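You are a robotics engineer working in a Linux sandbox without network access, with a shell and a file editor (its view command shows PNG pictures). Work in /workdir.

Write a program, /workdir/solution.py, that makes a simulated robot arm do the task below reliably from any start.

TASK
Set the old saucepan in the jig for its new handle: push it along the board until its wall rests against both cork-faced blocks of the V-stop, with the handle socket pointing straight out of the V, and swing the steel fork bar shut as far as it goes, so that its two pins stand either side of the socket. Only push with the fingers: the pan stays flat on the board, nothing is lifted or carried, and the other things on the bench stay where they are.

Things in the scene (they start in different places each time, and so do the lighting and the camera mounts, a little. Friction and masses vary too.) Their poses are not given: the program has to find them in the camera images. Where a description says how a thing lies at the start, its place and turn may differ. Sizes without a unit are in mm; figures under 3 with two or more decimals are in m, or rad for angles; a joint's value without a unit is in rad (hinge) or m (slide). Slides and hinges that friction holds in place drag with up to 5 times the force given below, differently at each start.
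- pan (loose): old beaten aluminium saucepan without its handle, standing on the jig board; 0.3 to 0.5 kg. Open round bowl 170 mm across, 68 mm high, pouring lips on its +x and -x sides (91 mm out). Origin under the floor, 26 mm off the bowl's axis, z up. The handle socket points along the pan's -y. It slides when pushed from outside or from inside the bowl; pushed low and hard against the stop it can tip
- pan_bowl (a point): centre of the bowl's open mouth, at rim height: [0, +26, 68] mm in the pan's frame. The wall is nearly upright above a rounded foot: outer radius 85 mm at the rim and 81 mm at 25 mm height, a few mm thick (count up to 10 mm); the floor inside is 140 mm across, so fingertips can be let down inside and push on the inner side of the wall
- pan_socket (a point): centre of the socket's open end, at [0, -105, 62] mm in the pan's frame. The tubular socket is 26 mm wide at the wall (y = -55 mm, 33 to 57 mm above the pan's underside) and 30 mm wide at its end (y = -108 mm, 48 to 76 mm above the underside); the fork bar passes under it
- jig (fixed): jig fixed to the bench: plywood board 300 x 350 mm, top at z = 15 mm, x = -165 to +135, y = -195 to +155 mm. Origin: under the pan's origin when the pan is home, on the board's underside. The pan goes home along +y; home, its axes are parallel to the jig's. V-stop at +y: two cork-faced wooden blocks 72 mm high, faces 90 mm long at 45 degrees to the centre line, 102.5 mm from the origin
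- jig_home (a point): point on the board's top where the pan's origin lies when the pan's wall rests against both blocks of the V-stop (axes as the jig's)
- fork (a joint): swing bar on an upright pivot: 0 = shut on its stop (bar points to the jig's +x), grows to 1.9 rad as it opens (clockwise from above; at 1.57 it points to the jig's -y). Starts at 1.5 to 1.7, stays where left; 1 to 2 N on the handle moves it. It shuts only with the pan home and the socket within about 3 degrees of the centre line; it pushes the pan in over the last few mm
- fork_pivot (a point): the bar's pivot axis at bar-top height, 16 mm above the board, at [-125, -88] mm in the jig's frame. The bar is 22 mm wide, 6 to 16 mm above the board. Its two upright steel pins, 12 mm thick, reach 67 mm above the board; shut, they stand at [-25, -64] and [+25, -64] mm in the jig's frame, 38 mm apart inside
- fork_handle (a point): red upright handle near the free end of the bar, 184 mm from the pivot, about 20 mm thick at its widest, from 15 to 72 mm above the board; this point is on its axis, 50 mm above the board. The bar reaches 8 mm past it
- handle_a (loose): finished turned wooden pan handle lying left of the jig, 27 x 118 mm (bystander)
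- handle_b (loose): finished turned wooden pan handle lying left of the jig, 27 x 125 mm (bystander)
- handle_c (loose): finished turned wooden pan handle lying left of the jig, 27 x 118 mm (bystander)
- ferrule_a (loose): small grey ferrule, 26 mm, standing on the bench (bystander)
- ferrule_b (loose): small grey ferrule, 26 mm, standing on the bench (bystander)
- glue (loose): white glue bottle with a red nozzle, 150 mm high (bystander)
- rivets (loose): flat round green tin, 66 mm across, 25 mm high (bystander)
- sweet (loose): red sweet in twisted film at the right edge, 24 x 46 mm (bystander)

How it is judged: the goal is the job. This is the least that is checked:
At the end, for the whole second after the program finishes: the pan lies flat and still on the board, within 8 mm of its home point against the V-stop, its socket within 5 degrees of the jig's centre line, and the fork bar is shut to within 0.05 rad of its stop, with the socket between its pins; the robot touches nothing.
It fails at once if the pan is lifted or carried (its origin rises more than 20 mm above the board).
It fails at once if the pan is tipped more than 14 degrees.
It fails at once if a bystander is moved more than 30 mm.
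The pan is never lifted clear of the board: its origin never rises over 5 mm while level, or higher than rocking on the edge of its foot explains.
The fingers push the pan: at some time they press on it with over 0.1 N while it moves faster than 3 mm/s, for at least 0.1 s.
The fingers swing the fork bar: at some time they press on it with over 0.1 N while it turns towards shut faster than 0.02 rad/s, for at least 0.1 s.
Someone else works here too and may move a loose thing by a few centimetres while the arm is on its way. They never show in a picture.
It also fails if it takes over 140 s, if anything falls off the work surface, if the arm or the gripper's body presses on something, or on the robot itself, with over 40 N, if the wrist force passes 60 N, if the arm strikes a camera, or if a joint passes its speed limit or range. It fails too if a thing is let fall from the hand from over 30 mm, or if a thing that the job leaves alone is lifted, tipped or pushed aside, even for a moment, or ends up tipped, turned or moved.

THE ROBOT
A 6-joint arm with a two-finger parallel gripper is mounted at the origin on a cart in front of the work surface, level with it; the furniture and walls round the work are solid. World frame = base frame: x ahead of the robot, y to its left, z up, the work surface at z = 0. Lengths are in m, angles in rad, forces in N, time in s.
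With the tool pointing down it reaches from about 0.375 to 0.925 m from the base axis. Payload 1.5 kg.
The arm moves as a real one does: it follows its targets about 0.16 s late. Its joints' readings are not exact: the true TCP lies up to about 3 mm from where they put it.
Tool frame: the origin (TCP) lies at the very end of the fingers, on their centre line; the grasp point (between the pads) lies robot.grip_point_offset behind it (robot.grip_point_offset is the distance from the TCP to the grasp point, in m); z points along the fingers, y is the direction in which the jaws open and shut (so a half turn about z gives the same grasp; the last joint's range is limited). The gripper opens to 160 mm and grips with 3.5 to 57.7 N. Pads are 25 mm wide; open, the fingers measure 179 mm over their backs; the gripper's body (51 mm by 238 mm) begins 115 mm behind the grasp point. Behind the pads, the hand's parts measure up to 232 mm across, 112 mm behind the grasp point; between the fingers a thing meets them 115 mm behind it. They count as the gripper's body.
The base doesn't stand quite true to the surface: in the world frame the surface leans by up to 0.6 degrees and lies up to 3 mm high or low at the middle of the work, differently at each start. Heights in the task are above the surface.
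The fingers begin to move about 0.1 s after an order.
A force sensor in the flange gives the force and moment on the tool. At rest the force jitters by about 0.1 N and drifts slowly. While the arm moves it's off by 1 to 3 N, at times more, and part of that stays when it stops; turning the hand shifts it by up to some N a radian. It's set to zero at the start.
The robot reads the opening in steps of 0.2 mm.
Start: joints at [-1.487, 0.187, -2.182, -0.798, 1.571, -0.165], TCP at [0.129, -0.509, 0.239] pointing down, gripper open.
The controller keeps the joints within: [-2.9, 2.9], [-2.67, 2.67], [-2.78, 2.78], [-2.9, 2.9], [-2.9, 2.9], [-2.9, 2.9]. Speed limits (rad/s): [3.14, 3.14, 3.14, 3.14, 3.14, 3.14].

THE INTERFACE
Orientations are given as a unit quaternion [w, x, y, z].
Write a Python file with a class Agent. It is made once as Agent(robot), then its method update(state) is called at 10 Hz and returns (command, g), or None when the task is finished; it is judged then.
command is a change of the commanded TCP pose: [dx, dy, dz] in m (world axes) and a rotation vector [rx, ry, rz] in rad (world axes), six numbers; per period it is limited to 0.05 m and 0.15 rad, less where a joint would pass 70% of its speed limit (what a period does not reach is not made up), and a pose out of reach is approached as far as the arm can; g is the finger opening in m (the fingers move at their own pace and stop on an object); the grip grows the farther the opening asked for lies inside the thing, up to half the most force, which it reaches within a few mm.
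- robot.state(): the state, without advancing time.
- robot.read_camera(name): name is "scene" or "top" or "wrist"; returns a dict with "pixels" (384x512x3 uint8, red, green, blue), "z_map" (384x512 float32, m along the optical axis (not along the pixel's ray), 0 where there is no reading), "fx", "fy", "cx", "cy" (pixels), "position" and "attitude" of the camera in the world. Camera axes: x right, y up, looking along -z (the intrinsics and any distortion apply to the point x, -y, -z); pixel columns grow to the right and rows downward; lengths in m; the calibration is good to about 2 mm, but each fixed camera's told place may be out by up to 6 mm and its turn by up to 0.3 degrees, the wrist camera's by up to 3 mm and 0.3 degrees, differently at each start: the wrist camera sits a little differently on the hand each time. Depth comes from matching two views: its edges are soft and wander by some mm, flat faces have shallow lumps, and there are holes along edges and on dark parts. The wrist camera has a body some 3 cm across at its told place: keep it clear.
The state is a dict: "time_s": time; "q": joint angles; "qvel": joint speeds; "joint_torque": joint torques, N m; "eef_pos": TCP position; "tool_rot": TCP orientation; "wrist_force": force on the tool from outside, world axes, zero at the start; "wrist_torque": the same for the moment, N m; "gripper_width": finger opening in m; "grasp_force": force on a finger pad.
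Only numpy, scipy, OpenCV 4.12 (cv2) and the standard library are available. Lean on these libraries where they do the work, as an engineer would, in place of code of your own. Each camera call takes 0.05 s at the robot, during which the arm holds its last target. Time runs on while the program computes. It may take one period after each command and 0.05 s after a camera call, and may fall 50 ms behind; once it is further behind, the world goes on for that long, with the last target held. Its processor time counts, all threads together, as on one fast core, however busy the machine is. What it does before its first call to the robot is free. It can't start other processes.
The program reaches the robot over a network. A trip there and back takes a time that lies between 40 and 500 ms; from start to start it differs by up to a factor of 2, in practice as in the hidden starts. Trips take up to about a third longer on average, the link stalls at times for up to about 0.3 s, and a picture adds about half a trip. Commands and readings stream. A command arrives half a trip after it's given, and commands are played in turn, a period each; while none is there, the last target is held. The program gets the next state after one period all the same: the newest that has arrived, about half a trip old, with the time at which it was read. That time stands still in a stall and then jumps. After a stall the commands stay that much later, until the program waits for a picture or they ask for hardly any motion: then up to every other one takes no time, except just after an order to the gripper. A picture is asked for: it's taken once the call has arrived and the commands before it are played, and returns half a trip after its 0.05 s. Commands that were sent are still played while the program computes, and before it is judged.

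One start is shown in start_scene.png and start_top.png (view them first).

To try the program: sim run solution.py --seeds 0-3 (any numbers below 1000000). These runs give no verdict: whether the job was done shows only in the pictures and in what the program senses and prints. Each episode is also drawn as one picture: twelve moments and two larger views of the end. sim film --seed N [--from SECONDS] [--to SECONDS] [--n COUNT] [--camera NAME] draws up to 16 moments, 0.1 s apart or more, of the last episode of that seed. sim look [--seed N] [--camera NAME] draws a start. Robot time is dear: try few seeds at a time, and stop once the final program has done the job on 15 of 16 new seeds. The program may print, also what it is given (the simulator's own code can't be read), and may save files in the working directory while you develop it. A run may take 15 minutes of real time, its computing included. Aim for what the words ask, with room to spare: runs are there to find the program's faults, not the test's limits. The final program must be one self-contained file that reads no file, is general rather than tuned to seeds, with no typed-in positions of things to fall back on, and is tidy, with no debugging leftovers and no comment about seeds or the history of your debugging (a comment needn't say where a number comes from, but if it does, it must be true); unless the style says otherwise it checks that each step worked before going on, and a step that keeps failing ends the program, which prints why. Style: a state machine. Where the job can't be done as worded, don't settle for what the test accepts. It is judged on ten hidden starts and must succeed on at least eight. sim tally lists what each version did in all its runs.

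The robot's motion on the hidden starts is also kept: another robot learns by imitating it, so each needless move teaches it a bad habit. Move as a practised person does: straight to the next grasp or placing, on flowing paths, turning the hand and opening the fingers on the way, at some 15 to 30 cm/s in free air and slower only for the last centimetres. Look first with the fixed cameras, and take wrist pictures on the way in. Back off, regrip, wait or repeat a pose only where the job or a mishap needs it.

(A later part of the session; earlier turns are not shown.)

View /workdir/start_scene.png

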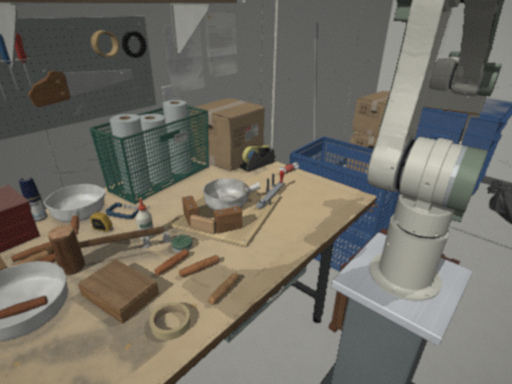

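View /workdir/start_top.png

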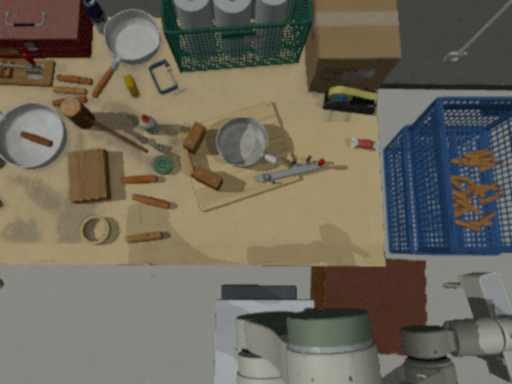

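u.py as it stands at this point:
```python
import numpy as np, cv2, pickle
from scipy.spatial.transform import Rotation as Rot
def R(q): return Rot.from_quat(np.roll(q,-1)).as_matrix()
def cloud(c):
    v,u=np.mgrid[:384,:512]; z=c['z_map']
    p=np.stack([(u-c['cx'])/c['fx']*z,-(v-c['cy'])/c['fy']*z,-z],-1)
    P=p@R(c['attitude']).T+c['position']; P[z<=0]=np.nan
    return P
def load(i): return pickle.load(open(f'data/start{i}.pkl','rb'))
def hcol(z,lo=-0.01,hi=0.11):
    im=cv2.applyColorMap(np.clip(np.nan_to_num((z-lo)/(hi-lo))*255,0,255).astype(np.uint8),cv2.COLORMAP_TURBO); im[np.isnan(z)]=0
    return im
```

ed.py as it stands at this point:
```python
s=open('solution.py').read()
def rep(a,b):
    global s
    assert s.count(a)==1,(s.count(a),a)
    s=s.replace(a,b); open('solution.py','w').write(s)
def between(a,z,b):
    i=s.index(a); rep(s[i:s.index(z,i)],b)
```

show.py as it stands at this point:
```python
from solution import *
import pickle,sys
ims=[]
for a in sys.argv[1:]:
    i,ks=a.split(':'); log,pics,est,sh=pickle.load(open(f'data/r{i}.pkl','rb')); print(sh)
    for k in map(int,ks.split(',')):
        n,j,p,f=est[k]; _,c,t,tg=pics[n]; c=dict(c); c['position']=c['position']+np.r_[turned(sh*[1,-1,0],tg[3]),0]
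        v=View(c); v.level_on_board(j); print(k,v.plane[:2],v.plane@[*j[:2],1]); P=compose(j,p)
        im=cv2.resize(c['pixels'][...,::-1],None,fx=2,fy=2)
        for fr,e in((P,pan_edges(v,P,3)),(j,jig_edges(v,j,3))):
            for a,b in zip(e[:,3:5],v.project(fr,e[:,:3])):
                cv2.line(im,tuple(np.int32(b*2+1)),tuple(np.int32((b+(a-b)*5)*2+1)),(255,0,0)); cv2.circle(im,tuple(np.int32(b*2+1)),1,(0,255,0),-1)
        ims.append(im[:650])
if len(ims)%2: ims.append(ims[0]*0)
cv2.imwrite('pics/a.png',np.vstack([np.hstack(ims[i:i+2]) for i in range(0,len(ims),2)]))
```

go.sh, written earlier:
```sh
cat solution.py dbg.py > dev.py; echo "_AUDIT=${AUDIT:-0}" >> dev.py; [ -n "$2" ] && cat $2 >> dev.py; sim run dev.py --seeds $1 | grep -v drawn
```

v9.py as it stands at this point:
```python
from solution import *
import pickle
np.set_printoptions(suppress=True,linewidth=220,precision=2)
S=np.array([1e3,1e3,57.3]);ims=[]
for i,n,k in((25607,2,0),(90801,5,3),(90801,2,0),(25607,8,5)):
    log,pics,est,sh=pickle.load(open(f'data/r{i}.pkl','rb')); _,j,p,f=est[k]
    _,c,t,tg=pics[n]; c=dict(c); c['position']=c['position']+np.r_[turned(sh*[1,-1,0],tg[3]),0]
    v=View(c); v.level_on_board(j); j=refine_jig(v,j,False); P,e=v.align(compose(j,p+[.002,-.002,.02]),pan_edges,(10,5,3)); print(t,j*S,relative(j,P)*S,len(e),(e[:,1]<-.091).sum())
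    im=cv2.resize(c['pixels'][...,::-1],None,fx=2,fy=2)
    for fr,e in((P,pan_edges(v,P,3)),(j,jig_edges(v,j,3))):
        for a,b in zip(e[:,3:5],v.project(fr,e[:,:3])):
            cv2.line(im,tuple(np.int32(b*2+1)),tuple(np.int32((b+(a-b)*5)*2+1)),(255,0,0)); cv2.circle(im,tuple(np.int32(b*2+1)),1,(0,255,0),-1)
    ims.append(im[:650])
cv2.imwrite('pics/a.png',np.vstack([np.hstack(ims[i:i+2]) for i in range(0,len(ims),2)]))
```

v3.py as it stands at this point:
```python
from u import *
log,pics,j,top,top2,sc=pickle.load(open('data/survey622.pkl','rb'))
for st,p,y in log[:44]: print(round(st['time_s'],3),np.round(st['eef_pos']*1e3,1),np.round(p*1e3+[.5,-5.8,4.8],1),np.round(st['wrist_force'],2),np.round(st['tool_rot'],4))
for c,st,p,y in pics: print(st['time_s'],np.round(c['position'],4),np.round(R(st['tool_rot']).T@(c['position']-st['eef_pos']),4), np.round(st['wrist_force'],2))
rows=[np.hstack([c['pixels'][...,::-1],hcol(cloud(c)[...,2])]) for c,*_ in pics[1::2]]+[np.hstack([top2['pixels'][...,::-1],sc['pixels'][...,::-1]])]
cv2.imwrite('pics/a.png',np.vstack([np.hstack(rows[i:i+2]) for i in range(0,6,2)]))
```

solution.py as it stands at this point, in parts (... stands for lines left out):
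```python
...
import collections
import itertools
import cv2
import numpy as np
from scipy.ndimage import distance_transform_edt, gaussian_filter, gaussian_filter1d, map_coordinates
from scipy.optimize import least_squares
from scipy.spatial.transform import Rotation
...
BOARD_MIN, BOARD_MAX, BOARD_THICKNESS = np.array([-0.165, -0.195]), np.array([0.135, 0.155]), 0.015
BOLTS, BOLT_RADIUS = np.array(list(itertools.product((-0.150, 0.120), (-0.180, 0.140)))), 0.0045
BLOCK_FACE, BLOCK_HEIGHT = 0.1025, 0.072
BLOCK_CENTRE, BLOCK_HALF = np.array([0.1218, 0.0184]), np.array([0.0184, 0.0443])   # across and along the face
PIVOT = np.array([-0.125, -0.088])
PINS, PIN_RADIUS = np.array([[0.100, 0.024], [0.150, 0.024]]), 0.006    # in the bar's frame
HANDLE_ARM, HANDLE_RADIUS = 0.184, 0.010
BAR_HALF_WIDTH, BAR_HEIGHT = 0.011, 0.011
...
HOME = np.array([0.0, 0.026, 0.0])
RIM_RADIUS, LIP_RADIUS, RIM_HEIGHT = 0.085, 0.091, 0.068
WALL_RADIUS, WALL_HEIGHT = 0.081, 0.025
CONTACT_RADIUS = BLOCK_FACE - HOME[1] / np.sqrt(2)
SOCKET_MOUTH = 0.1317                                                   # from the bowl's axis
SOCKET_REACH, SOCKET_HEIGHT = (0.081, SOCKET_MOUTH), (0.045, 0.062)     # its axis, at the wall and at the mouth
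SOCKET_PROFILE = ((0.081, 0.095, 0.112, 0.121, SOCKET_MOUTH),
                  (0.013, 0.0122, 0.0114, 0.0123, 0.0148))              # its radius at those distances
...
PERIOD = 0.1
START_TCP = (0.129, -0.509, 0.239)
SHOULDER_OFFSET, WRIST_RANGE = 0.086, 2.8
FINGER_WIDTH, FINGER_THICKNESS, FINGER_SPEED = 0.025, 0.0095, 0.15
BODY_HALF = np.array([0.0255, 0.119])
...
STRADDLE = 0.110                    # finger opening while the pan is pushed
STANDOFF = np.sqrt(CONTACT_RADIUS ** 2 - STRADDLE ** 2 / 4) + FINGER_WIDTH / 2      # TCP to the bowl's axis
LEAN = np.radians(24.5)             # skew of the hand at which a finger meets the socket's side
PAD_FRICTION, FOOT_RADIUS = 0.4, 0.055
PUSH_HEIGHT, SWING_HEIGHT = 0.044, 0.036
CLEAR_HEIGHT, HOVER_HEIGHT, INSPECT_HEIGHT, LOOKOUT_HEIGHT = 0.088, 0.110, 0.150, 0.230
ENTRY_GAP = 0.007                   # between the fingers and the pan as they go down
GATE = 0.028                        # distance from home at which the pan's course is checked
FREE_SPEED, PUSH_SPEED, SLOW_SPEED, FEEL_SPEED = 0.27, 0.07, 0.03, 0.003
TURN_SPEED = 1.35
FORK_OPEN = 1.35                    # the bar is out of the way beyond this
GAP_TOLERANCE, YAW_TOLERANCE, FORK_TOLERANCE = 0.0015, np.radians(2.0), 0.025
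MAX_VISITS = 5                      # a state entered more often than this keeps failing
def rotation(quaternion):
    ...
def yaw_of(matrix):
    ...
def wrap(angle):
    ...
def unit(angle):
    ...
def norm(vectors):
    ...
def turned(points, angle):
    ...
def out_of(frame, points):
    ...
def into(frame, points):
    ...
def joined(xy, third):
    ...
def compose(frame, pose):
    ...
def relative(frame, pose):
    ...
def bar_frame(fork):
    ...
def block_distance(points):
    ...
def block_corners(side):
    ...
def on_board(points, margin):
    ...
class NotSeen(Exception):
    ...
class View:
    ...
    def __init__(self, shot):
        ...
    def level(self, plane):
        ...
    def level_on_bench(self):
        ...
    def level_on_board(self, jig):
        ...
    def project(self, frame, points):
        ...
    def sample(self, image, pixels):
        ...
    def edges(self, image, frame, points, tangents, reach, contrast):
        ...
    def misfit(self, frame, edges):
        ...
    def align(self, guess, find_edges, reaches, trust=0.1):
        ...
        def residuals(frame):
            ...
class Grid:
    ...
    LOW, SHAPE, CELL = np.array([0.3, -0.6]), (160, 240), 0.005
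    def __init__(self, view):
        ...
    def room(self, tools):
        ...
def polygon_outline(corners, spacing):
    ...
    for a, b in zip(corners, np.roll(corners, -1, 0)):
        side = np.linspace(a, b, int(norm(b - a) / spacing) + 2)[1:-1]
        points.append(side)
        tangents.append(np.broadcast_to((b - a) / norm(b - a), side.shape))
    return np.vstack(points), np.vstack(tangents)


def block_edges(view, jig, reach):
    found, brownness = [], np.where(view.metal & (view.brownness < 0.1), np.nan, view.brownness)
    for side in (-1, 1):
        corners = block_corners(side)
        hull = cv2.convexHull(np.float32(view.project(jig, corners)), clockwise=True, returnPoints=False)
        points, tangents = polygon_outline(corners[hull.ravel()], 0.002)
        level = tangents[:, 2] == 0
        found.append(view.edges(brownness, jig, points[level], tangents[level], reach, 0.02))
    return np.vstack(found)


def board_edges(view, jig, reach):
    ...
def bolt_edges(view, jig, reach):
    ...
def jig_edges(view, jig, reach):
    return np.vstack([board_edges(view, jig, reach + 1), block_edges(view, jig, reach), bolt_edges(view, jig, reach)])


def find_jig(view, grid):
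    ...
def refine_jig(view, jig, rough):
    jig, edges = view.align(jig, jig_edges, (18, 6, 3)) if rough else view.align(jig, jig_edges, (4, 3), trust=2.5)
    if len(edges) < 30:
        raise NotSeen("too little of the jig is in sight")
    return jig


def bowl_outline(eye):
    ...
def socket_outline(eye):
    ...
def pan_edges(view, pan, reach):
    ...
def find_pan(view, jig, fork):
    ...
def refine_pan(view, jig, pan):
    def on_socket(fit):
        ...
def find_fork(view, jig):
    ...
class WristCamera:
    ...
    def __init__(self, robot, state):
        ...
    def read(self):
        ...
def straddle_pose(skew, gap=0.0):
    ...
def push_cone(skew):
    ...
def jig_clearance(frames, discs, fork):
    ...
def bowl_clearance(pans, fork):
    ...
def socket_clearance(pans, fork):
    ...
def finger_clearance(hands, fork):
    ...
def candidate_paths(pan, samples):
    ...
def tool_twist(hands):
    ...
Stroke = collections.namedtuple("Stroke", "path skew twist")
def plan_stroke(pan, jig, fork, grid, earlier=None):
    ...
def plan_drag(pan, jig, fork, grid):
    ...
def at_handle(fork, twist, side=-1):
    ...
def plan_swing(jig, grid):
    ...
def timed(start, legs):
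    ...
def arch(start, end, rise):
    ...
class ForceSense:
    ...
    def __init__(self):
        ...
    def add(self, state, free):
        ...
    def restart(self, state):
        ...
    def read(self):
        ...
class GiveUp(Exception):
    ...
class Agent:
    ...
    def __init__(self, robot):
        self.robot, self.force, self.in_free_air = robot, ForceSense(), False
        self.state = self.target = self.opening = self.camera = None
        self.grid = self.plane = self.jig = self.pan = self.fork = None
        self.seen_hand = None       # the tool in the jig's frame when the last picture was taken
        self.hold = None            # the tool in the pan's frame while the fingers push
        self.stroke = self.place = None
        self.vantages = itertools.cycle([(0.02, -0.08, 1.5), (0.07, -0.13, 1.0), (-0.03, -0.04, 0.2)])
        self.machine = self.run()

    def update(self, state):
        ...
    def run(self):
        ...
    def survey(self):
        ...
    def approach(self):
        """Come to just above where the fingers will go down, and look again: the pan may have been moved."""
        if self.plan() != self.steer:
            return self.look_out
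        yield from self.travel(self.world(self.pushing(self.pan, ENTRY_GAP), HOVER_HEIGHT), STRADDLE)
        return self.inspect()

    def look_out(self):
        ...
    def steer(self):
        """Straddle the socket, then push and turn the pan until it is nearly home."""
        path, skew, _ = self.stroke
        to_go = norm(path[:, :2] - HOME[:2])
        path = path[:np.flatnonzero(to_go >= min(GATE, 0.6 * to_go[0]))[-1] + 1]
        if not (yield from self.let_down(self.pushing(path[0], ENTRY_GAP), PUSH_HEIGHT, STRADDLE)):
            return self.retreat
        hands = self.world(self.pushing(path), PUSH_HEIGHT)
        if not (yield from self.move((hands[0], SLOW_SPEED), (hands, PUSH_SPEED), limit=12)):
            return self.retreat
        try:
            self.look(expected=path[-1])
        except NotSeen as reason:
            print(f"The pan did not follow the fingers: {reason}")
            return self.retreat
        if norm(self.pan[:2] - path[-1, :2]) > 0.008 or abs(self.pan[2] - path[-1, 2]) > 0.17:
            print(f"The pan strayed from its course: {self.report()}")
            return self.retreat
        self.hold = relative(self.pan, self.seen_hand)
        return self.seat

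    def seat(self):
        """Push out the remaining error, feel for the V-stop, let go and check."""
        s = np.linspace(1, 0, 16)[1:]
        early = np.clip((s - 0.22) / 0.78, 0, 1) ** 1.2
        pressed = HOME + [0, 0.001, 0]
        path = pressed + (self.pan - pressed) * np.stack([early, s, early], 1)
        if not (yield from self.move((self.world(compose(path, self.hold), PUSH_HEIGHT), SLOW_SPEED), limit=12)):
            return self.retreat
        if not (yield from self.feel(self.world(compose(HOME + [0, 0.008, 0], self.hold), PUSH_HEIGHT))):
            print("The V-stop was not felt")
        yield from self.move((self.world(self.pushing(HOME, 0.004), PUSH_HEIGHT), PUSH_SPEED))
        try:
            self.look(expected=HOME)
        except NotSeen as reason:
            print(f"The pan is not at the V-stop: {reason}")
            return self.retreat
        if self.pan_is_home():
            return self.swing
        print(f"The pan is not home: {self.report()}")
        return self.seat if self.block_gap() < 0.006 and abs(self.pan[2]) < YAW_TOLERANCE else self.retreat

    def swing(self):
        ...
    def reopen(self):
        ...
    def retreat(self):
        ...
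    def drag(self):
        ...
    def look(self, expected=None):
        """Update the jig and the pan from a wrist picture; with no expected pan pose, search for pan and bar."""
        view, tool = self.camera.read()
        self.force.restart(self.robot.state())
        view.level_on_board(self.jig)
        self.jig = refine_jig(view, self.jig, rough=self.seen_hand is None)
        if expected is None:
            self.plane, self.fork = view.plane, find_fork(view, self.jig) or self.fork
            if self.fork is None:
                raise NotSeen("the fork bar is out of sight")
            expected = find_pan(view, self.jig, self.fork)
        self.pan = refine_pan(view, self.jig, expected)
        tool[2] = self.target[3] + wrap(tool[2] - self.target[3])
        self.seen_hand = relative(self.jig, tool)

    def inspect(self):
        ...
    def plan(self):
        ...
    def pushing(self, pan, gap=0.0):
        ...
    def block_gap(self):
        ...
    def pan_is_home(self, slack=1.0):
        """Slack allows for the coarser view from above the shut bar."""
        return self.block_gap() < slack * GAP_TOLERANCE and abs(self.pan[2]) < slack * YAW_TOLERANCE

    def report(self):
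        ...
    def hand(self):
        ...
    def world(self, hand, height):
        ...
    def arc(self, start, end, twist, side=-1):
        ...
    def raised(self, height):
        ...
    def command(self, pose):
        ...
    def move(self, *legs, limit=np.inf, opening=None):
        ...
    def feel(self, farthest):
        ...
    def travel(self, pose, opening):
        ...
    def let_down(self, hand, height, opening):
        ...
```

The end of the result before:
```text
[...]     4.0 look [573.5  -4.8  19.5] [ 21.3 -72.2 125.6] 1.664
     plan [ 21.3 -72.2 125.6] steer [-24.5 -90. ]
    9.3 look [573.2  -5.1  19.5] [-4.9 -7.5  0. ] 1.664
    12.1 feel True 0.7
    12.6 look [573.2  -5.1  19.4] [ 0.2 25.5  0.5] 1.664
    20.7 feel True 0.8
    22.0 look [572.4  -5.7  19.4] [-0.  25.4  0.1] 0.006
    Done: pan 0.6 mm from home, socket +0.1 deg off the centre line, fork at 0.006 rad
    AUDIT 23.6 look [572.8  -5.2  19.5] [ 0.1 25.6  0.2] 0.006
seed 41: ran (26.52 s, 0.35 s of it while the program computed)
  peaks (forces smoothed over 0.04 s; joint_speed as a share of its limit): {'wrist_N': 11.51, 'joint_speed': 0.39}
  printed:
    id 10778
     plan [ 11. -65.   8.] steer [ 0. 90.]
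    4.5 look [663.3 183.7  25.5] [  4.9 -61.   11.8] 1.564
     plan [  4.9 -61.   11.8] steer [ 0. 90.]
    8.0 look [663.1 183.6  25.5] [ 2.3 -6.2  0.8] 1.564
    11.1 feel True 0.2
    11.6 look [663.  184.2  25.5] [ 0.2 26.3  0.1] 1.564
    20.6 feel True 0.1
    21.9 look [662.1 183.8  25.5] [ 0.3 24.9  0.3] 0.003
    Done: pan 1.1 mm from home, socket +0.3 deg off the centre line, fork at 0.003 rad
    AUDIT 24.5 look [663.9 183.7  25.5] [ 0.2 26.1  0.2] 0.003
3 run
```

```bash
cd /workdir; sh go.sh 100-107
```

```text
unused Agent
seed 100: ran (72.08 s, 0.42 s of it while the program computed)
  peaks (forces smoothed over 0.04 s; joint_speed as a share of its limit): {'wrist_N': 2.32, 'joint_speed': 0.33}
  printed:
    id 6939
     plan [   5. -121. -142.] steer [24.5 90. ]
    3.4 look [587.4 -12.7   9.8] [   1.3  -95.5 -143.1] 1.654
     plan [   1.3  -95.5 -143.1] steer [24.5 90. ]
    9.3 look [586.7 -12.9   9.7] [ 4.3 -6.5  0.4] 1.654
    13.5 feel False 7.0
    The V-stop was not felt
    14.1 look [586.8 -12.9   9.7] [ 0.1 33.9  0. ] 1.654
    24.2 feel False 9.3
    The bar's stop was not felt
    25.6 look [586.9 -12.9   9.7] [-0.3 33.9  0.1] 1.684
    35.2 feel False 9.3
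    The bar's stop was not felt
    36.6 look [586.8 -12.9   9.7] [-0.2 33.9  0.1] 1.684
    46.2 feel False 9.3
    The bar's stop was not felt
    47.6 look [586.9 -12.9   9.7] [-0.3 33.9  0.1] 1.679
    57.2 feel False 9.3
    The bar's stop was not felt
    58.6 look [586.8 -12.9   9.7] [-0.3 33.9  0.2] 1.679
    68.2 feel False 9.3
    The bar's stop was not felt
    69.6 look [587.  -12.8   9.7] [-0.5 33.8  0.1] 1.684
    Gave up in 'swing': still not done after 5 tries
seed 101: ran (18.72 s, 0.12 s of it while the program computed)
  peaks (forces smoothed over 0.04 s; joint_speed as a share of its limit): {'wrist_N': 2.98, 'joint_speed': 0.58}
  printed:
    id 14348
     plan [  5. -79. 177.] steer [24.5 90. ]
    Wrist camera: no pan on the board
    Wrist camera: the board is out of sight
    Wrist camera: the board is out of sight
    Wrist camera: the board is out of sight
    Wrist camera: the board is out of sight
    Wrist camera: the board is out of sight
    Gave up in 'look_out': still not done after 5 tries
seed 102: ran (24.14 s, 0.28 s of it while the program computed)
  peaks (forces smoothed over 0.04 s; joint_speed as a share of its limit): {'wrist_N': 10.76, 'joint_speed': 0.33}
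  printed:
    id 1493
     plan [  23. -115. -120.] steer [24.5 90. ]
    4.0 look [578.3 137.4  14.7] [  17.4 -114.6 -120.8] 1.689
     plan [  17.4 -114.6 -120.8] steer [24.5 90. ]
    9.3 look [578.2 136.2  14.7] [ 6.3 -3.1  0.7] 1.689
    12.1 feel True 1.5
    12.5 look [577.9 135.7  14.7] [ 0.3 25.3  0.2] 1.689
    20.8 feel True 0.3
    22.0 look [578.4 135.4  14.9] [-0.  25.3  0. ] 0.005
    Done: pan 0.7 mm from home, socket +0.0 deg off the centre line, fork at 0.005 rad
seed 103: ran (23.97 s, 0.27 s of it while the program computed)
  peaks (forces smoothed over 0.04 s; joint_speed as a share of its limit): {'wrist_N': 16.29, 'joint_speed': 0.54}
  printed:
    id 41387
     plan [ 17. -83.  86.] steer [-24.5 -90. ]
    4.0 look [533.5  -5.3  26.1] [ 16.  -79.4  83.9] 1.641
     plan [ 16.  -79.4  83.9] steer [-24.5 -90. ]
    8.7 look [532.9  -5.3  26.1] [ 0.4 -7.2 -0.7] 1.641
    11.8 feel True 0.4
    12.2 look [532.6  -5.4  26.1] [ 0.5 25.7  0.8] 1.641
    20.5 feel True 0.7
    21.8 look [532.7  -5.5  26.1] [ 0.1 25.6  0.7] 0.008
    Done: pan 0.5 mm from home, socket +0.7 deg off the centre line, fork at 0.008 rad
seed 104: ran (23.17 s, 0.31 s of it while the program computed)
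  peaks (forces smoothed over 0.04 s; joint_speed as a share of its limit): {'wrist_N': 10.3, 'joint_speed': 0.33}
  printed:
    id 60571
     plan [ 17. -49. -14.] steer [12.2 90. ]
    4.4 look [623.5 103.4  11.3] [ 13.2 -46.5 -12.7] 1.614
     plan [ 13.2 -46.5 -12.7] steer [12.2 90. ]
    7.6 look [623.8 103.2  11.4] [ 6.3 -4.1 -2. ] 1.614
    10.9 feel True 0.1
    11.4 look [623.7 103.5  11.4] [ 0.2 26.3  0. ] 1.614
    19.5 feel True 0.3
    20.7 look [624.2 103.3  11.5] [ 0.3 25.6  0. ] 0.002
    Done: pan 0.5 mm from home, socket +0.0 deg off the centre line, fork at 0.002 rad
seed 105: ran (20.81 s, 0.28 s of it while the program computed)
  peaks (forces smoothed over 0.04 s; joint_speed as a share of its limit): {'wrist_N': 10.0, 'joint_speed': 0.3}
  printed:
    id 75879
     plan [  7. -41.  -1.] steer [ 0. 90.]
    4.0 look [568.5 131.4  12.7] [  1.9 -40.5   2.2] 1.539
     plan [  1.9 -40.5   2.2] steer [ 0. 90.]
    6.8 look [568.7 131.4  12.6] [-0.4 -4.8  1.3] 1.539
    9.5 feel True 0.9
    9.8 look [569.1 131.4  12.6] [ 0.  25.7 -0. ] 1.539
    17.4 feel True 0.1
    18.6 look [568.9 130.9  12.5] [-0.3 25.4  0. ] 0.005
    Done: pan 0.7 mm from home, socket +0.0 deg off the centre line, fork at 0.005 rad
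seed 106: ran (24.11 s, 0.29 s of it while the program computed)
  peaks (forces smoothed over 0.04 s; joint_speed as a share of its limit): {'wrist_N': 12.56, 'joint_speed': 0.38}
  printed:
    id 23313
     plan [ 23. -73.  -5.] steer [ 0. 90.]
    4.5 look [661.6  92.9  18.1] [ 15.  -69.6  -2.1] 1.609
     plan [ 15.  -69.6  -2.1] steer [ 0. 90.]
    8.3 look [661.9  93.   18.1] [ 5.  -5.4  0. ] 1.609
    11.2 feel True 1.2
    11.6 look [662.1  92.9  18.1] [ 0.3 25.6  0.1] 1.609
    20.5 feel True 1.3
    21.8 look [662.4  93.4  18.2] [ 0.3 26.5  0.1] -0.007
    Done: pan 0.6 mm from home, socket +0.1 deg off the centre line, fork at -0.007 rad
seed 107: ran (23.62 s, 0.29 s of it while the program computed)
  peaks (forces smoothed over 0.04 s; joint_speed as a share of its limit): {'wrist_N': 12.03, 'joint_speed': 0.38}
  printed:
    id 53546
     plan [  13. -109.  -23.] steer [24.5 90. ]
    4.1 look [635.3  92.9  23.8] [   8.  -106.7  -21. ] 1.539
     plan [   8.  -106.7  -21. ] steer [24.5 90. ]
    8.3 look [636.2  92.8  23.8] [ 0.3 -4.2  0.8] 1.539
    11.0 feel True 0.9
    11.4 look [636.3  93.1  23.8] [ 0.1 25.5 -0. ] 1.539
    20.2 feel True 1.5
    21.6 look [637.1  93.3  23.9] [ 0.1 26.4  0. ] -0.005
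    Done: pan 0.4 mm from home, socket +0.0 deg off the centre line, fork at -0.005 rad
8 run
```

```bash
cd /workdir; cat > v12.py <<'E'
from solution import *
import pickle,sys
from u import hcol
np.set_printoptions(suppress=True,linewidth=220,precision=2)
S=np.array([1e3,1e3,57.3])
class F:
    def read_camera(s,n): return s.c
ims=[]
for i in sys.argv[1:]:
    log,pics,est,sh=pickle.load(open(f'data/r{i}.pkl','rb'))
    r=F(); r.c=pics[0][1]; cam=WristCamera(r,log[0][0]); v=View(pics[1][1]); v.level_on_bench(); j=find_jig(v,Grid(v)); print(j*S)
    r.c=c=pics[2][1]; v,tool=cam.read(); v.level_on_board(j); print([len(f(v,j,18)) for f in(board_edges,block_edges,bolt_edges)])
    for R in((18,),(18,6),(18,6,3)): J,e=v.align(j,jig_edges,R); print(relative(j,J)*S,len(e))
    im=cv2.resize(c['pixels'][...,::-1],None,fx=2,fy=2); e=jig_edges(v,j,18)
    for a,b in zip(e[:,3:5],v.project(j,e[:,:3])):
        cv2.line(im,tuple(np.int32(b*2+1)),tuple(np.int32(a*2+1)),(255,0,0)); cv2.circle(im,tuple(np.int32(b*2+1)),1,(0,255,0),-1)
    ims.append(np.hstack([im,cv2.resize(hcol(v.height,-.02,.08),None,fx=2,fy=2)])[:650])
cv2.imwrite('pics/a.png',np.vstack(ims))
E
python3 v12.py 6939 14348
```

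View /workdir/pics/a.png

```text
[579.03   5.41   9.46]
[70, 90, 13]
[ 2.73 -6.93  2.42] 28
[  5.58 -18.4    0.62] 96
[  5.31 -19.29   0.3 ] 94
[657.5   77.51  20.95]
[36, 78, 19]
[-11.38  18.24   0.84] 79
[-12.31  18.76   0.85] 62
[-11.84  18.39   0.91] 58
```

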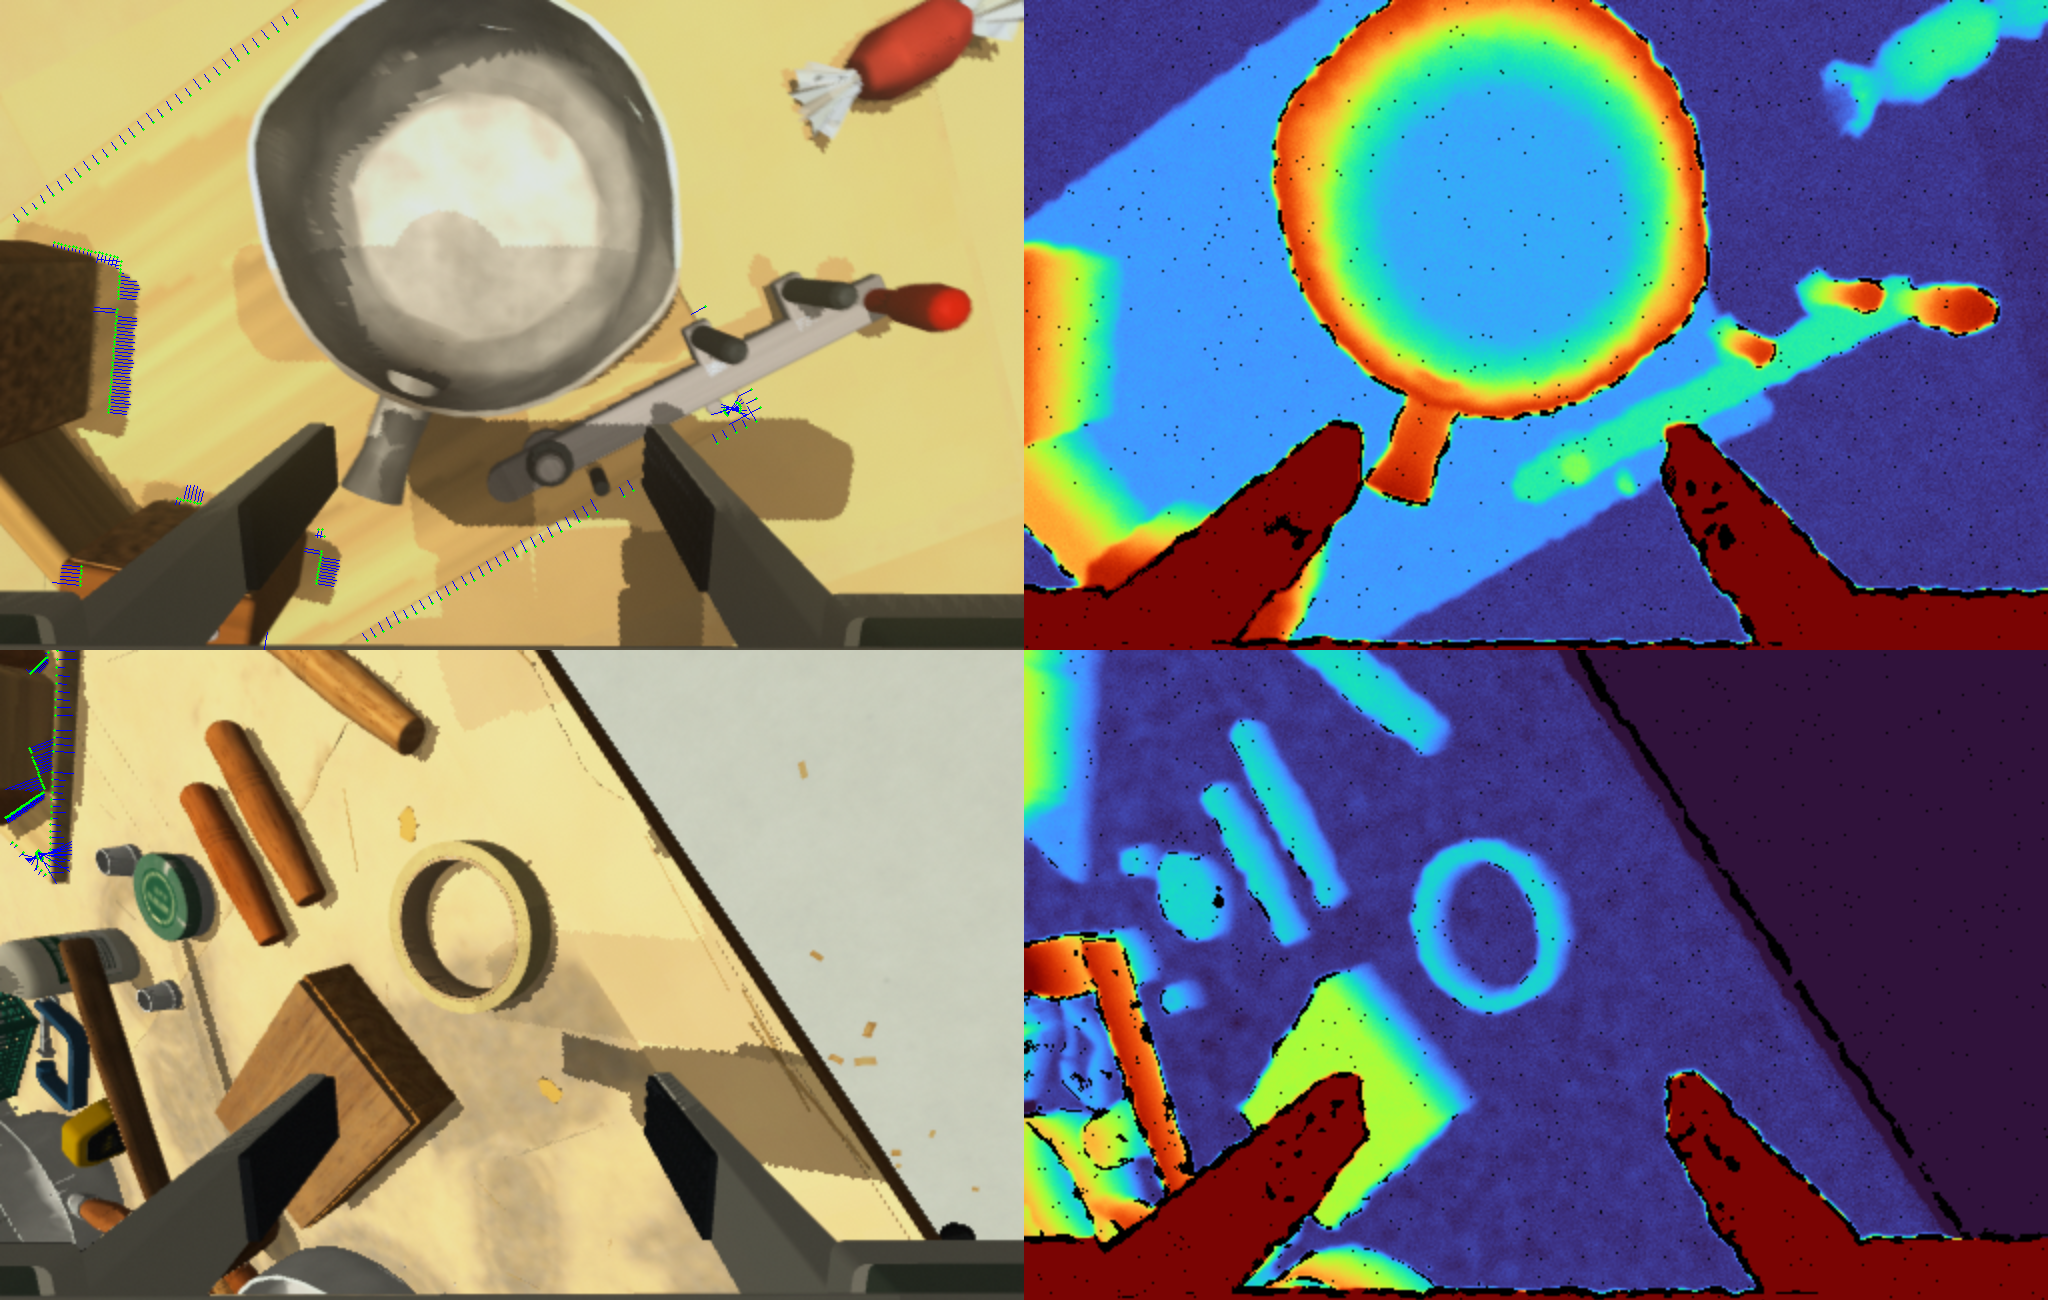

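```bash
cd /workdir; python3 - <<'E'
from ed import *
rep('self.pushing(self.pan, ENTRY_GAP)','self.pushing(self.stroke.path[0], ENTRY_GAP)')
rep('''def block_edges(view, jig, reach):
''','''def block_edges(view, jig, reach):
    """The blocks' top edges where they stand against the wood; shadows make their lower edges unreliable."""
''')
rep('''        level = tangents[:, 2] == 0
        found.append(view.edges(brownness, jig, points[level], tangents[level], reach, 0.02))
    return np.vstack(found)
''','''        top = points[:, 2] == BLOCK_HEIGHT
        found.append(view.edges(brownness, jig, points[top], tangents[top], reach, 0.05))
    return np.vstack(found)


def block_faces(view, jig, reach):
    """Depth points on the blocks' upright faces that are turned to the camera, in the form of edges."""
    usable = ((view.height > 0.015) & (view.height < 0.058) & ~(view.metal & (view.brownness < 0.1)))[::3, ::3]
    seen, height = into(jig, view.cloud[::3, ::3][usable]), view.height[::3, ::3][usable]
    seen += height[:, None] * turned(view.plane[:2], -jig[2])
    distance = block_distance(seen)
    outward = np.stack([block_distance(seen + step) - distance for step in 1e-5 * np.eye(2)], -1) / 1e-5
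    facing = np.sum((into(jig, view.origin) - seen) * outward, 1) > 0.2 * view.origin[2]
    keep = np.flatnonzero(facing & (np.abs(distance) < 1e-3 * reach) & (seen[:, 1] < 0.1))
    keep = keep[::len(keep) // 80 + 1]
    points = joined(seen - distance[:, None] * outward, height)[keep]
    normals = view.project(jig, points + joined(1e-3 * outward[keep], 0.0)) - view.project(jig, points)
    return np.hstack([points, view.project(jig, joined(seen, height)[keep]), normals / norm(normals)[:, None]])
''')
rep('''    return np.vstack([board_edges(view, jig, reach + 1), block_edges(view, jig, reach), bolt_edges(view, jig, reach)])
''','''    large = [board_edges(view, jig, reach + 1), block_edges(view, jig, reach), block_faces(view, jig, reach)]
    return np.vstack(large + [bolt_edges(view, jig, reach)] if reach < 5 else large)
''')
rep('(18, 6, 3)) if rough else view.align(jig, jig_edges, (4, 3), trust=2.5)','(22, 8, 3)) if rough else view.align(jig, jig_edges, (8, 3), trust=2.0)')
rep('rough=self.seen_hand is None','rough=expected is None')
rep('return self.block_gap() < slack','return abs(self.block_gap()) < slack')
rep('self.seat if self.block_gap() < 0.006','self.seat if 0 < self.block_gap() < 0.006')
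rep('''        tool[2] = self.target[3] + wrap(tool[2] - self.target[3])
        self.seen_hand''','''        self.seen_hand''')
rep('''        self.force.restart(self.robot.state())
''','''        self.force.restart(self.robot.state())
        tool[2] = self.target[3] + wrap(tool[2] - self.target[3])
        if norm(tool[:2] - self.target[:2]) > 0.03 or abs(tool[2] - self.target[3]) > 0.2:
            raise GiveUp("the arm is not where it was sent")
''')
E
cat > stress.py <<'E'
from solution import *
import pickle,sys,glob,time
from multiprocessing import Pool
np.set_printoptions(suppress=True,linewidth=220,precision=1)
S=np.array([1e3,1e3,57.3])
class F:
    def read_camera(s,n): return s.c
def job(fn):
    rng=np.random.default_rng(0)
    log,pics,est,sh=pickle.load(open(fn,'rb'))
    if not est: return fn
    r=F(); r.c=pics[0][1]; cam=WristCamera(r,log[0][0]); v=View(pics[1][1]); v.level_on_bench(); j0=find_jig(v,Grid(v))
    r.c=pics[2][1]; t=time.process_time(); v,tool=cam.read(); v.level_on_board(j0); j=refine_jig(v,j0,True); t=time.process_time()-t
    D=[]
    for a in np.arange(0,6.28,.785):
        try: D.append(relative(j,refine_jig(v,j+np.r_[.014*unit(a),rng.choice([-.012,.012])],True))*S)
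        except NotSeen: D.append([99]*3)
    o=f"{fn[6:-4]:6} {t:.2f} top {relative(j,j0)*S} worst {abs(np.array(D)).max(0)} |"; J=j
    for n,je,p,f in est[1:4]:
        r.c=pics[n][1]; v,tool=cam.read(); v.level_on_board(J); J=refine_jig(v,J,pics[n][3][2]>.1); o+=f" {relative(j,J)*S}"
        if p[1]>.02: o+=f"P{into(J,compose(je,p))*1e3}"
    return o
with Pool(4) as p: print('\n'.join(p.map(job,sorted(glob.glob('data/r*.pkl')))))
E
OMP_NUM_THREADS=1 python3 stress.py
```

```text
10778  0.06 top [-4.7  5.6 -0. ] worst [0.  0.1 0. ] | [-0.2 -1.1 -0. ] [-0.1  0.5 -0. ]P[ 0.2 26.4] [-0.6  0.2 -0.2]P[-0.2 25.4]
12966  0.07 top [-1.3  1.9 -0.5] worst [0. 0. 0.] | [-0.4  0.1 -0. ] [-0.3  0.2 -0. ]P[-0.  25.6]
data/r14348.pkl
1493   0.05 top [ 7.9  3.5 -0.2] worst [0.1 0.2 0. ] | [-0.2 -0.2 -0.1] [-0.   0.5 -0.1]P[ 0.1 25.7] [ 0.3  0.3 -0.2]P[-0.2 25.6]
19540  0.06 top [-2.1 -2.5 -0. ] worst [0.  0.1 0. ] | [ 0.8 -0.8  0. ] [0.9 1.2 0.1]P[ 0.2 26.1] [1.1 0.8 0. ]P[-0.2 25.4]
23313  0.06 top [-3.9 -3.8 -0.4] worst [0. 0. 0.] | [ 0.4 -0.5 -0. ] [ 0.5 -0.2  0. ]P[ 0.3 25.7] [1.3 0.2 0.1]P[-0.1 26.5]
23902  0.06 top [-2.7 -0.8 -0.4] worst [0.  0.1 0. ] | [-0.1 -0.5  0. ] [ 0.1 -0.   0. ]P[ 0.1 25.8] [-0.  -0.1 -0. ]P[-0.  25.7]
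25607  0.07 top [-4.  -3.2  0.1] worst [0.1 0.1 0. ] | [-0.7 -0.1 -0.1] [-0.7 -0.1 -0.1]P[ 0.2 25.5] [-1.9 -0.7 -0.1]P[ 0.2 25.6]
41387  0.06 top [ 4.1 11.6 -0.2] worst [0. 0. 0.] | [-0.6  0.2  0. ] [-0.8  0.3  0. ]P[ 0.5 25.7] [-0.7  0.2 -0. ]P[ 0.1 25.6]
46103  0.07 top [ 4.9  0.9 -0.6] worst [0.2 0.1 0. ] | [ 0.3  0.2 -0.1] [ 0.5  1.1 -0. ]P[ 0.3 28.1] [-0.3  0.4  0.1]P[ 0.1 26.4]
53546  0.06 top [-1.3 -4.6 -0.4] worst [0. 0. 0.] | [ 0.7 -0.7  0. ] [ 1.  -0.2  0. ]P[ 0.1 25.5] [ 2.2 -0.3  0. ]P[-0.3 26.4]
54234  0.07 top [-0.6  9.2 -0.4] worst [0.  0.1 0. ] | [ 0.4 -0.3  0. ] [ 0.7  0.4 -0.1]P[ 0.1 25.8]
60571  0.07 top [-8.3  1.7 -0.1] worst [0.  0.1 0. ] | [-0.5 -1.8  0.2] [-0.4 -2.1  0.4]P[ 1.  28.1] [ 0.5 -0.6  0.3]P[ 0.3 25.7]
6939   0.07 top [-5.5 -7.7 -0.2] worst [0.1 0.2 0. ] | [-0.9 -0.4 -0. ] [-0.9 -0.9 -0. ]P[0.2 7.8] [-0.6 -0.4 -0.1]P[-0.3  7.3]
75879  0.06 top [ 7.6  8.  -0.7] worst [0.  0.1 0. ] | [-0.2 -0.2  0. ] [-0.1  0.4  0.1]P[ 0.1 25.7] [-0.1 -0.3 -0. ]P[-0.4 25.7]
79141  0.06 top [-7.2 -4.1 -0.2] worst [0. 0. 0.] | [-0.8 -0.6  0.1] [-0.4 -0.   0. ]P[-0.1 25.5] [-0.5 -0.8  0. ]P[-0.  26.1]
79779  0.07 top [ 4.7  0.9 -0.3] worst [0. 0. 0.] | [-0.7 -0.   0. ] [-0.6  0.3  0.1]P[ 0.3 26.4] [-0.   0.5 -0. ]P[-0.1 25.8]
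90801  0.07 top [ 3.4  3.9 -0.2] worst [0. 0. 0.] | [-0.8  0.  -0.1] [-0.9  0.5 -0.1]P[ 0.5 25.6] [-1.   0.1 -0.1]P[ 0.3 25.4]
```

```bash
cd /workdir; python3 show.py 60571:1,2 10778:1 19540:1 >/dev/null
```

View /workdir/pics/a.png

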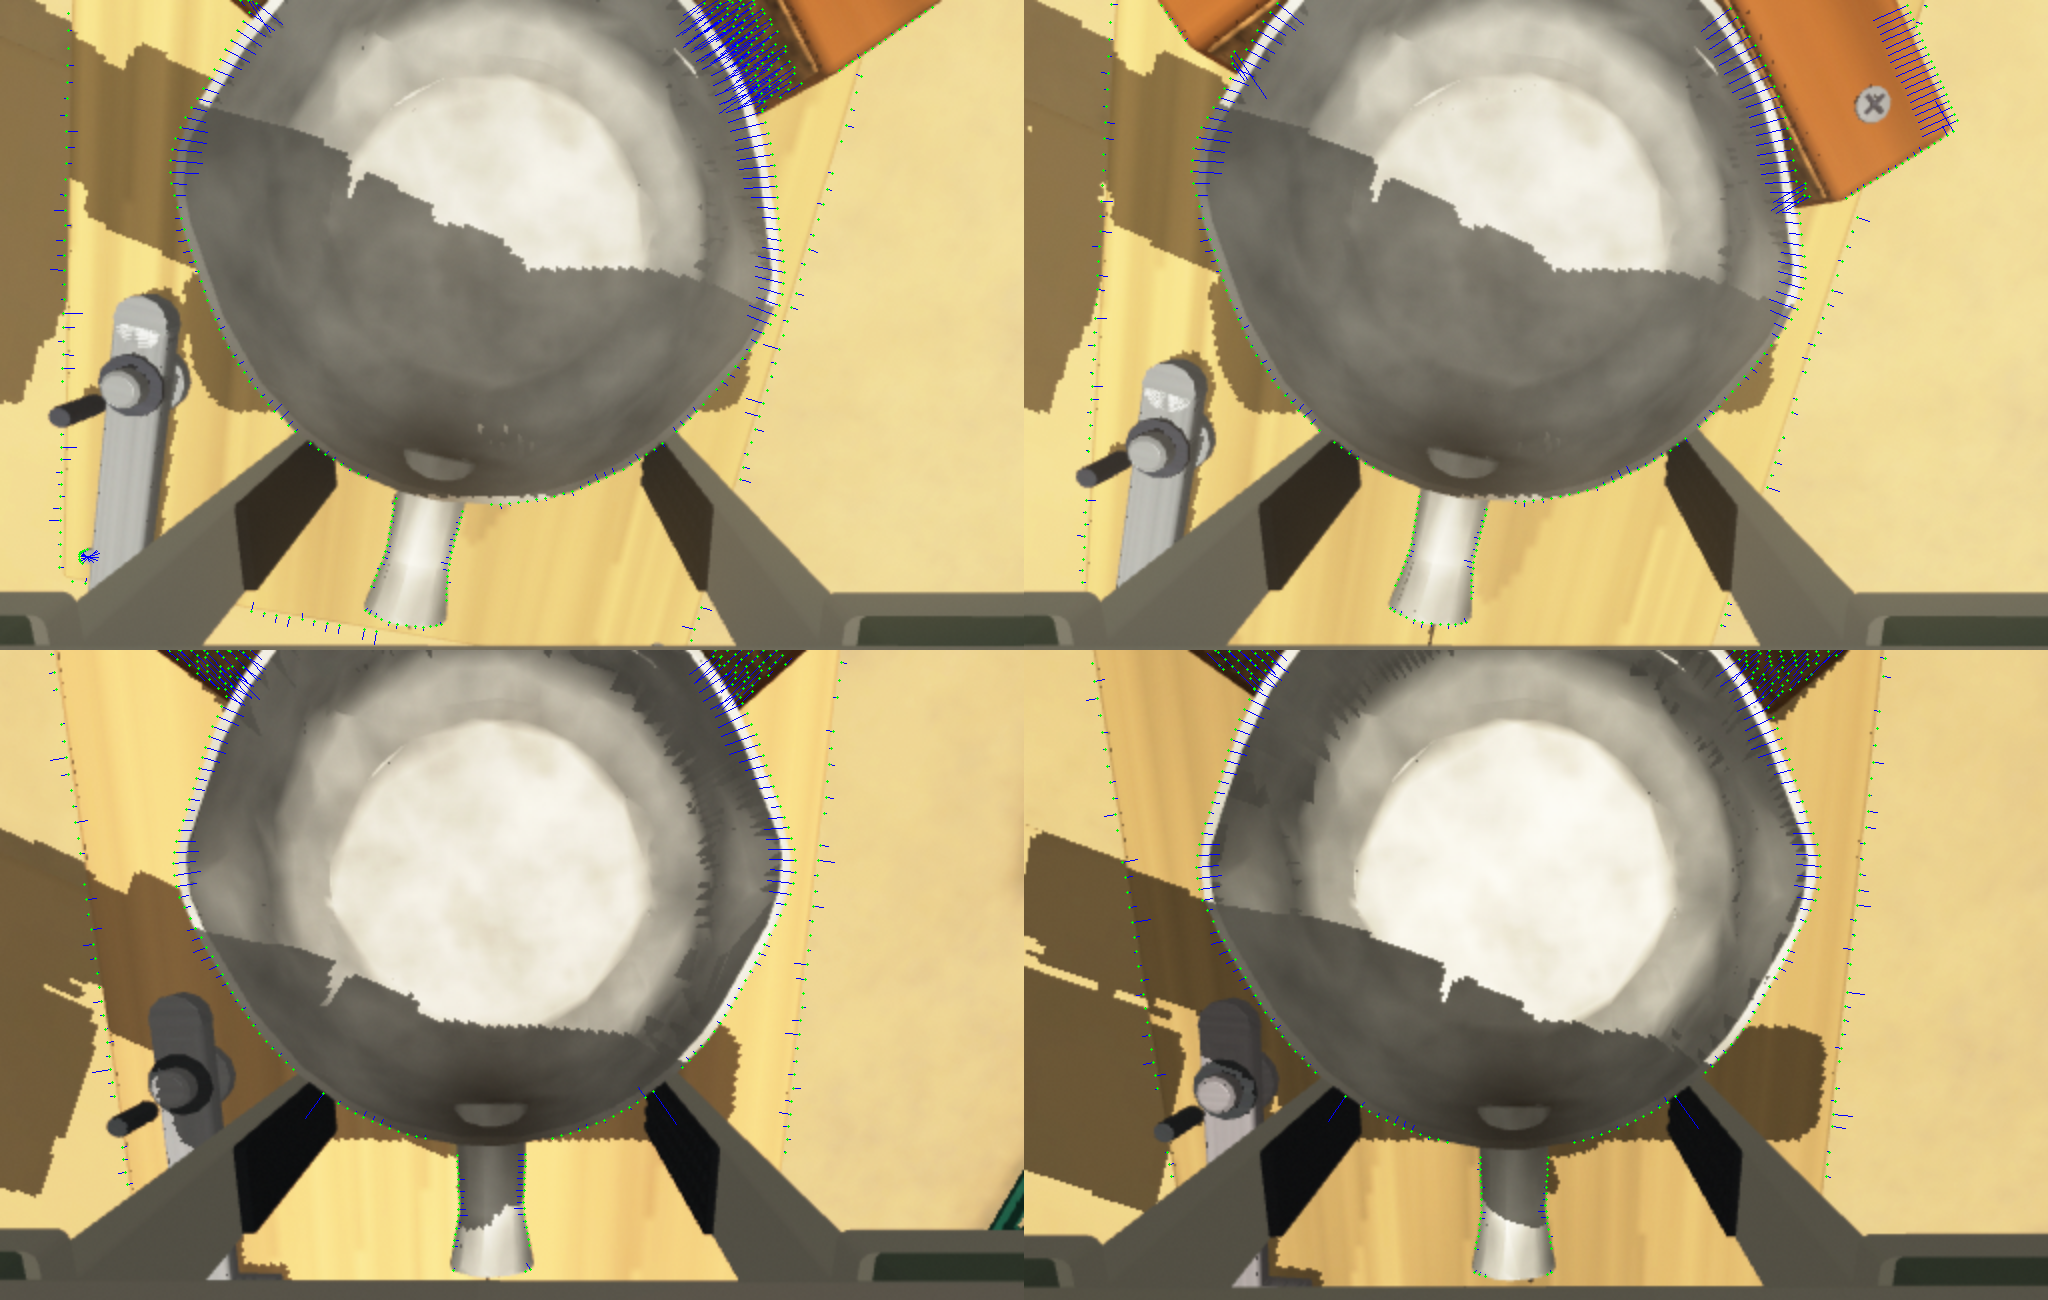

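```bash
cd /workdir; cat > scale.py <<'E'
from solution import *
import pickle,glob
np.set_printoptions(suppress=True,linewidth=220,precision=2)
class F:
    def read_camera(s,n): return s.c
for fn in sorted(glob.glob('data/r*.pkl')):
    log,pics,est,sh=pickle.load(open(fn,'rb')); st=log[0][0]
    r=F(); r.c=pics[0][1]; cam=WristCamera(r,st); v=View(r.c); x,y,z=((v.cloud.reshape(-1,3)-st['eef_pos'])@rotation(st['tool_rot'])).T
    m=(z>-.06)&(z<-.015)&(abs(x+cam.error[0])<.006)&(abs(abs(y)-.08)<.012); sep=np.median(y[m&(y>0)])-np.median(y[m&(y<0)])
    o=f"{fn[6:-4]:6} pads {(st['gripper_width']/sep-1)*100:5.2f}% |"
    for n,j,p,f in est[:5]:
        r.c=pics[n][1]; v,tool=cam.read(); v.level_on_board(j); P=compose(j,p); e=pan_edges(v,P,5); pl=v.plane.copy()
        def res(x):
            v.plane=pl+[0,0,x[3]]; return v.misfit(x[:3],e)
        q=least_squares(res,np.r_[P,0],loss='soft_l1',f_scale=.5,x_scale=[1,1,10,1]); H=v.origin[2]-.015
        o+=f" H{H:.2f} {-q.x[3]/H*100:5.2f}%"
    print(o)
E
python3 scale.py
```

```text
10778  pads  0.49% | H0.31  0.58% H0.25  0.61% H0.25  0.60% H0.35  0.35% H0.37  0.39%
12966  pads  0.05% | H0.31 -0.05% H0.24 -0.65% H0.24 -0.61%
14348  pads -0.04% |
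1493   pads  0.05% | H0.31 -0.18% H0.24 -0.08% H0.24 -0.07% H0.34 -0.37%
19540  pads  0.73% | H0.30  0.52% H0.24  0.54% H0.24  0.53% H0.35  0.21% H0.37  0.29%
23313  pads -0.48% | H0.31 -0.45% H0.24 -0.36% H0.24 -0.36% H0.35 -0.49%
23902  pads  0.02% | H0.31 -0.16% H0.24 -0.11% H0.24 -0.09% H0.34 -0.41%
25607  pads -0.21% | H0.31 -0.31% H0.25 -0.95% H0.24 -0.87% H0.35 -0.45% H0.37 -0.44%
41387  pads  0.08% | H0.31 -0.06% H0.24 -0.87% H0.24 -0.77% H0.34 -0.18%
46103  pads -0.03% | H0.31 -0.02% H0.25  0.01% H0.25  0.00% H0.43 -0.23% H0.32 -0.08%
53546  pads -0.07% | H0.31 -0.15% H0.24 -0.13% H0.24 -0.13% H0.35 -0.26%
54234  pads -0.13% | H0.31 -0.05% H0.24 -0.01% H0.24 -0.01%
60571  pads  0.91% | H0.31  0.77% H0.24  0.81% H0.24  0.82% H0.35  0.57%
6939   pads -0.53% | H0.31 -0.28% H0.24 -0.17% H0.24 -0.12% H0.34 -0.66% H0.34 -0.64%
75879  pads -0.31% | H0.31 -0.22% H0.24 -0.18% H0.24 -0.20% H0.35 -0.63%
79141  pads -0.20% | H0.31 -0.37% H0.24 -0.14% H0.24 -0.25% H0.34 -0.54%
79779  pads  0.15% | H0.31  0.03% H0.24  0.13% H0.24  0.14% H0.35 -0.18%
90801  pads -0.07% | H0.31 -0.10% H0.25 -0.38% H0.24 -0.49% H0.35 -0.12%
```

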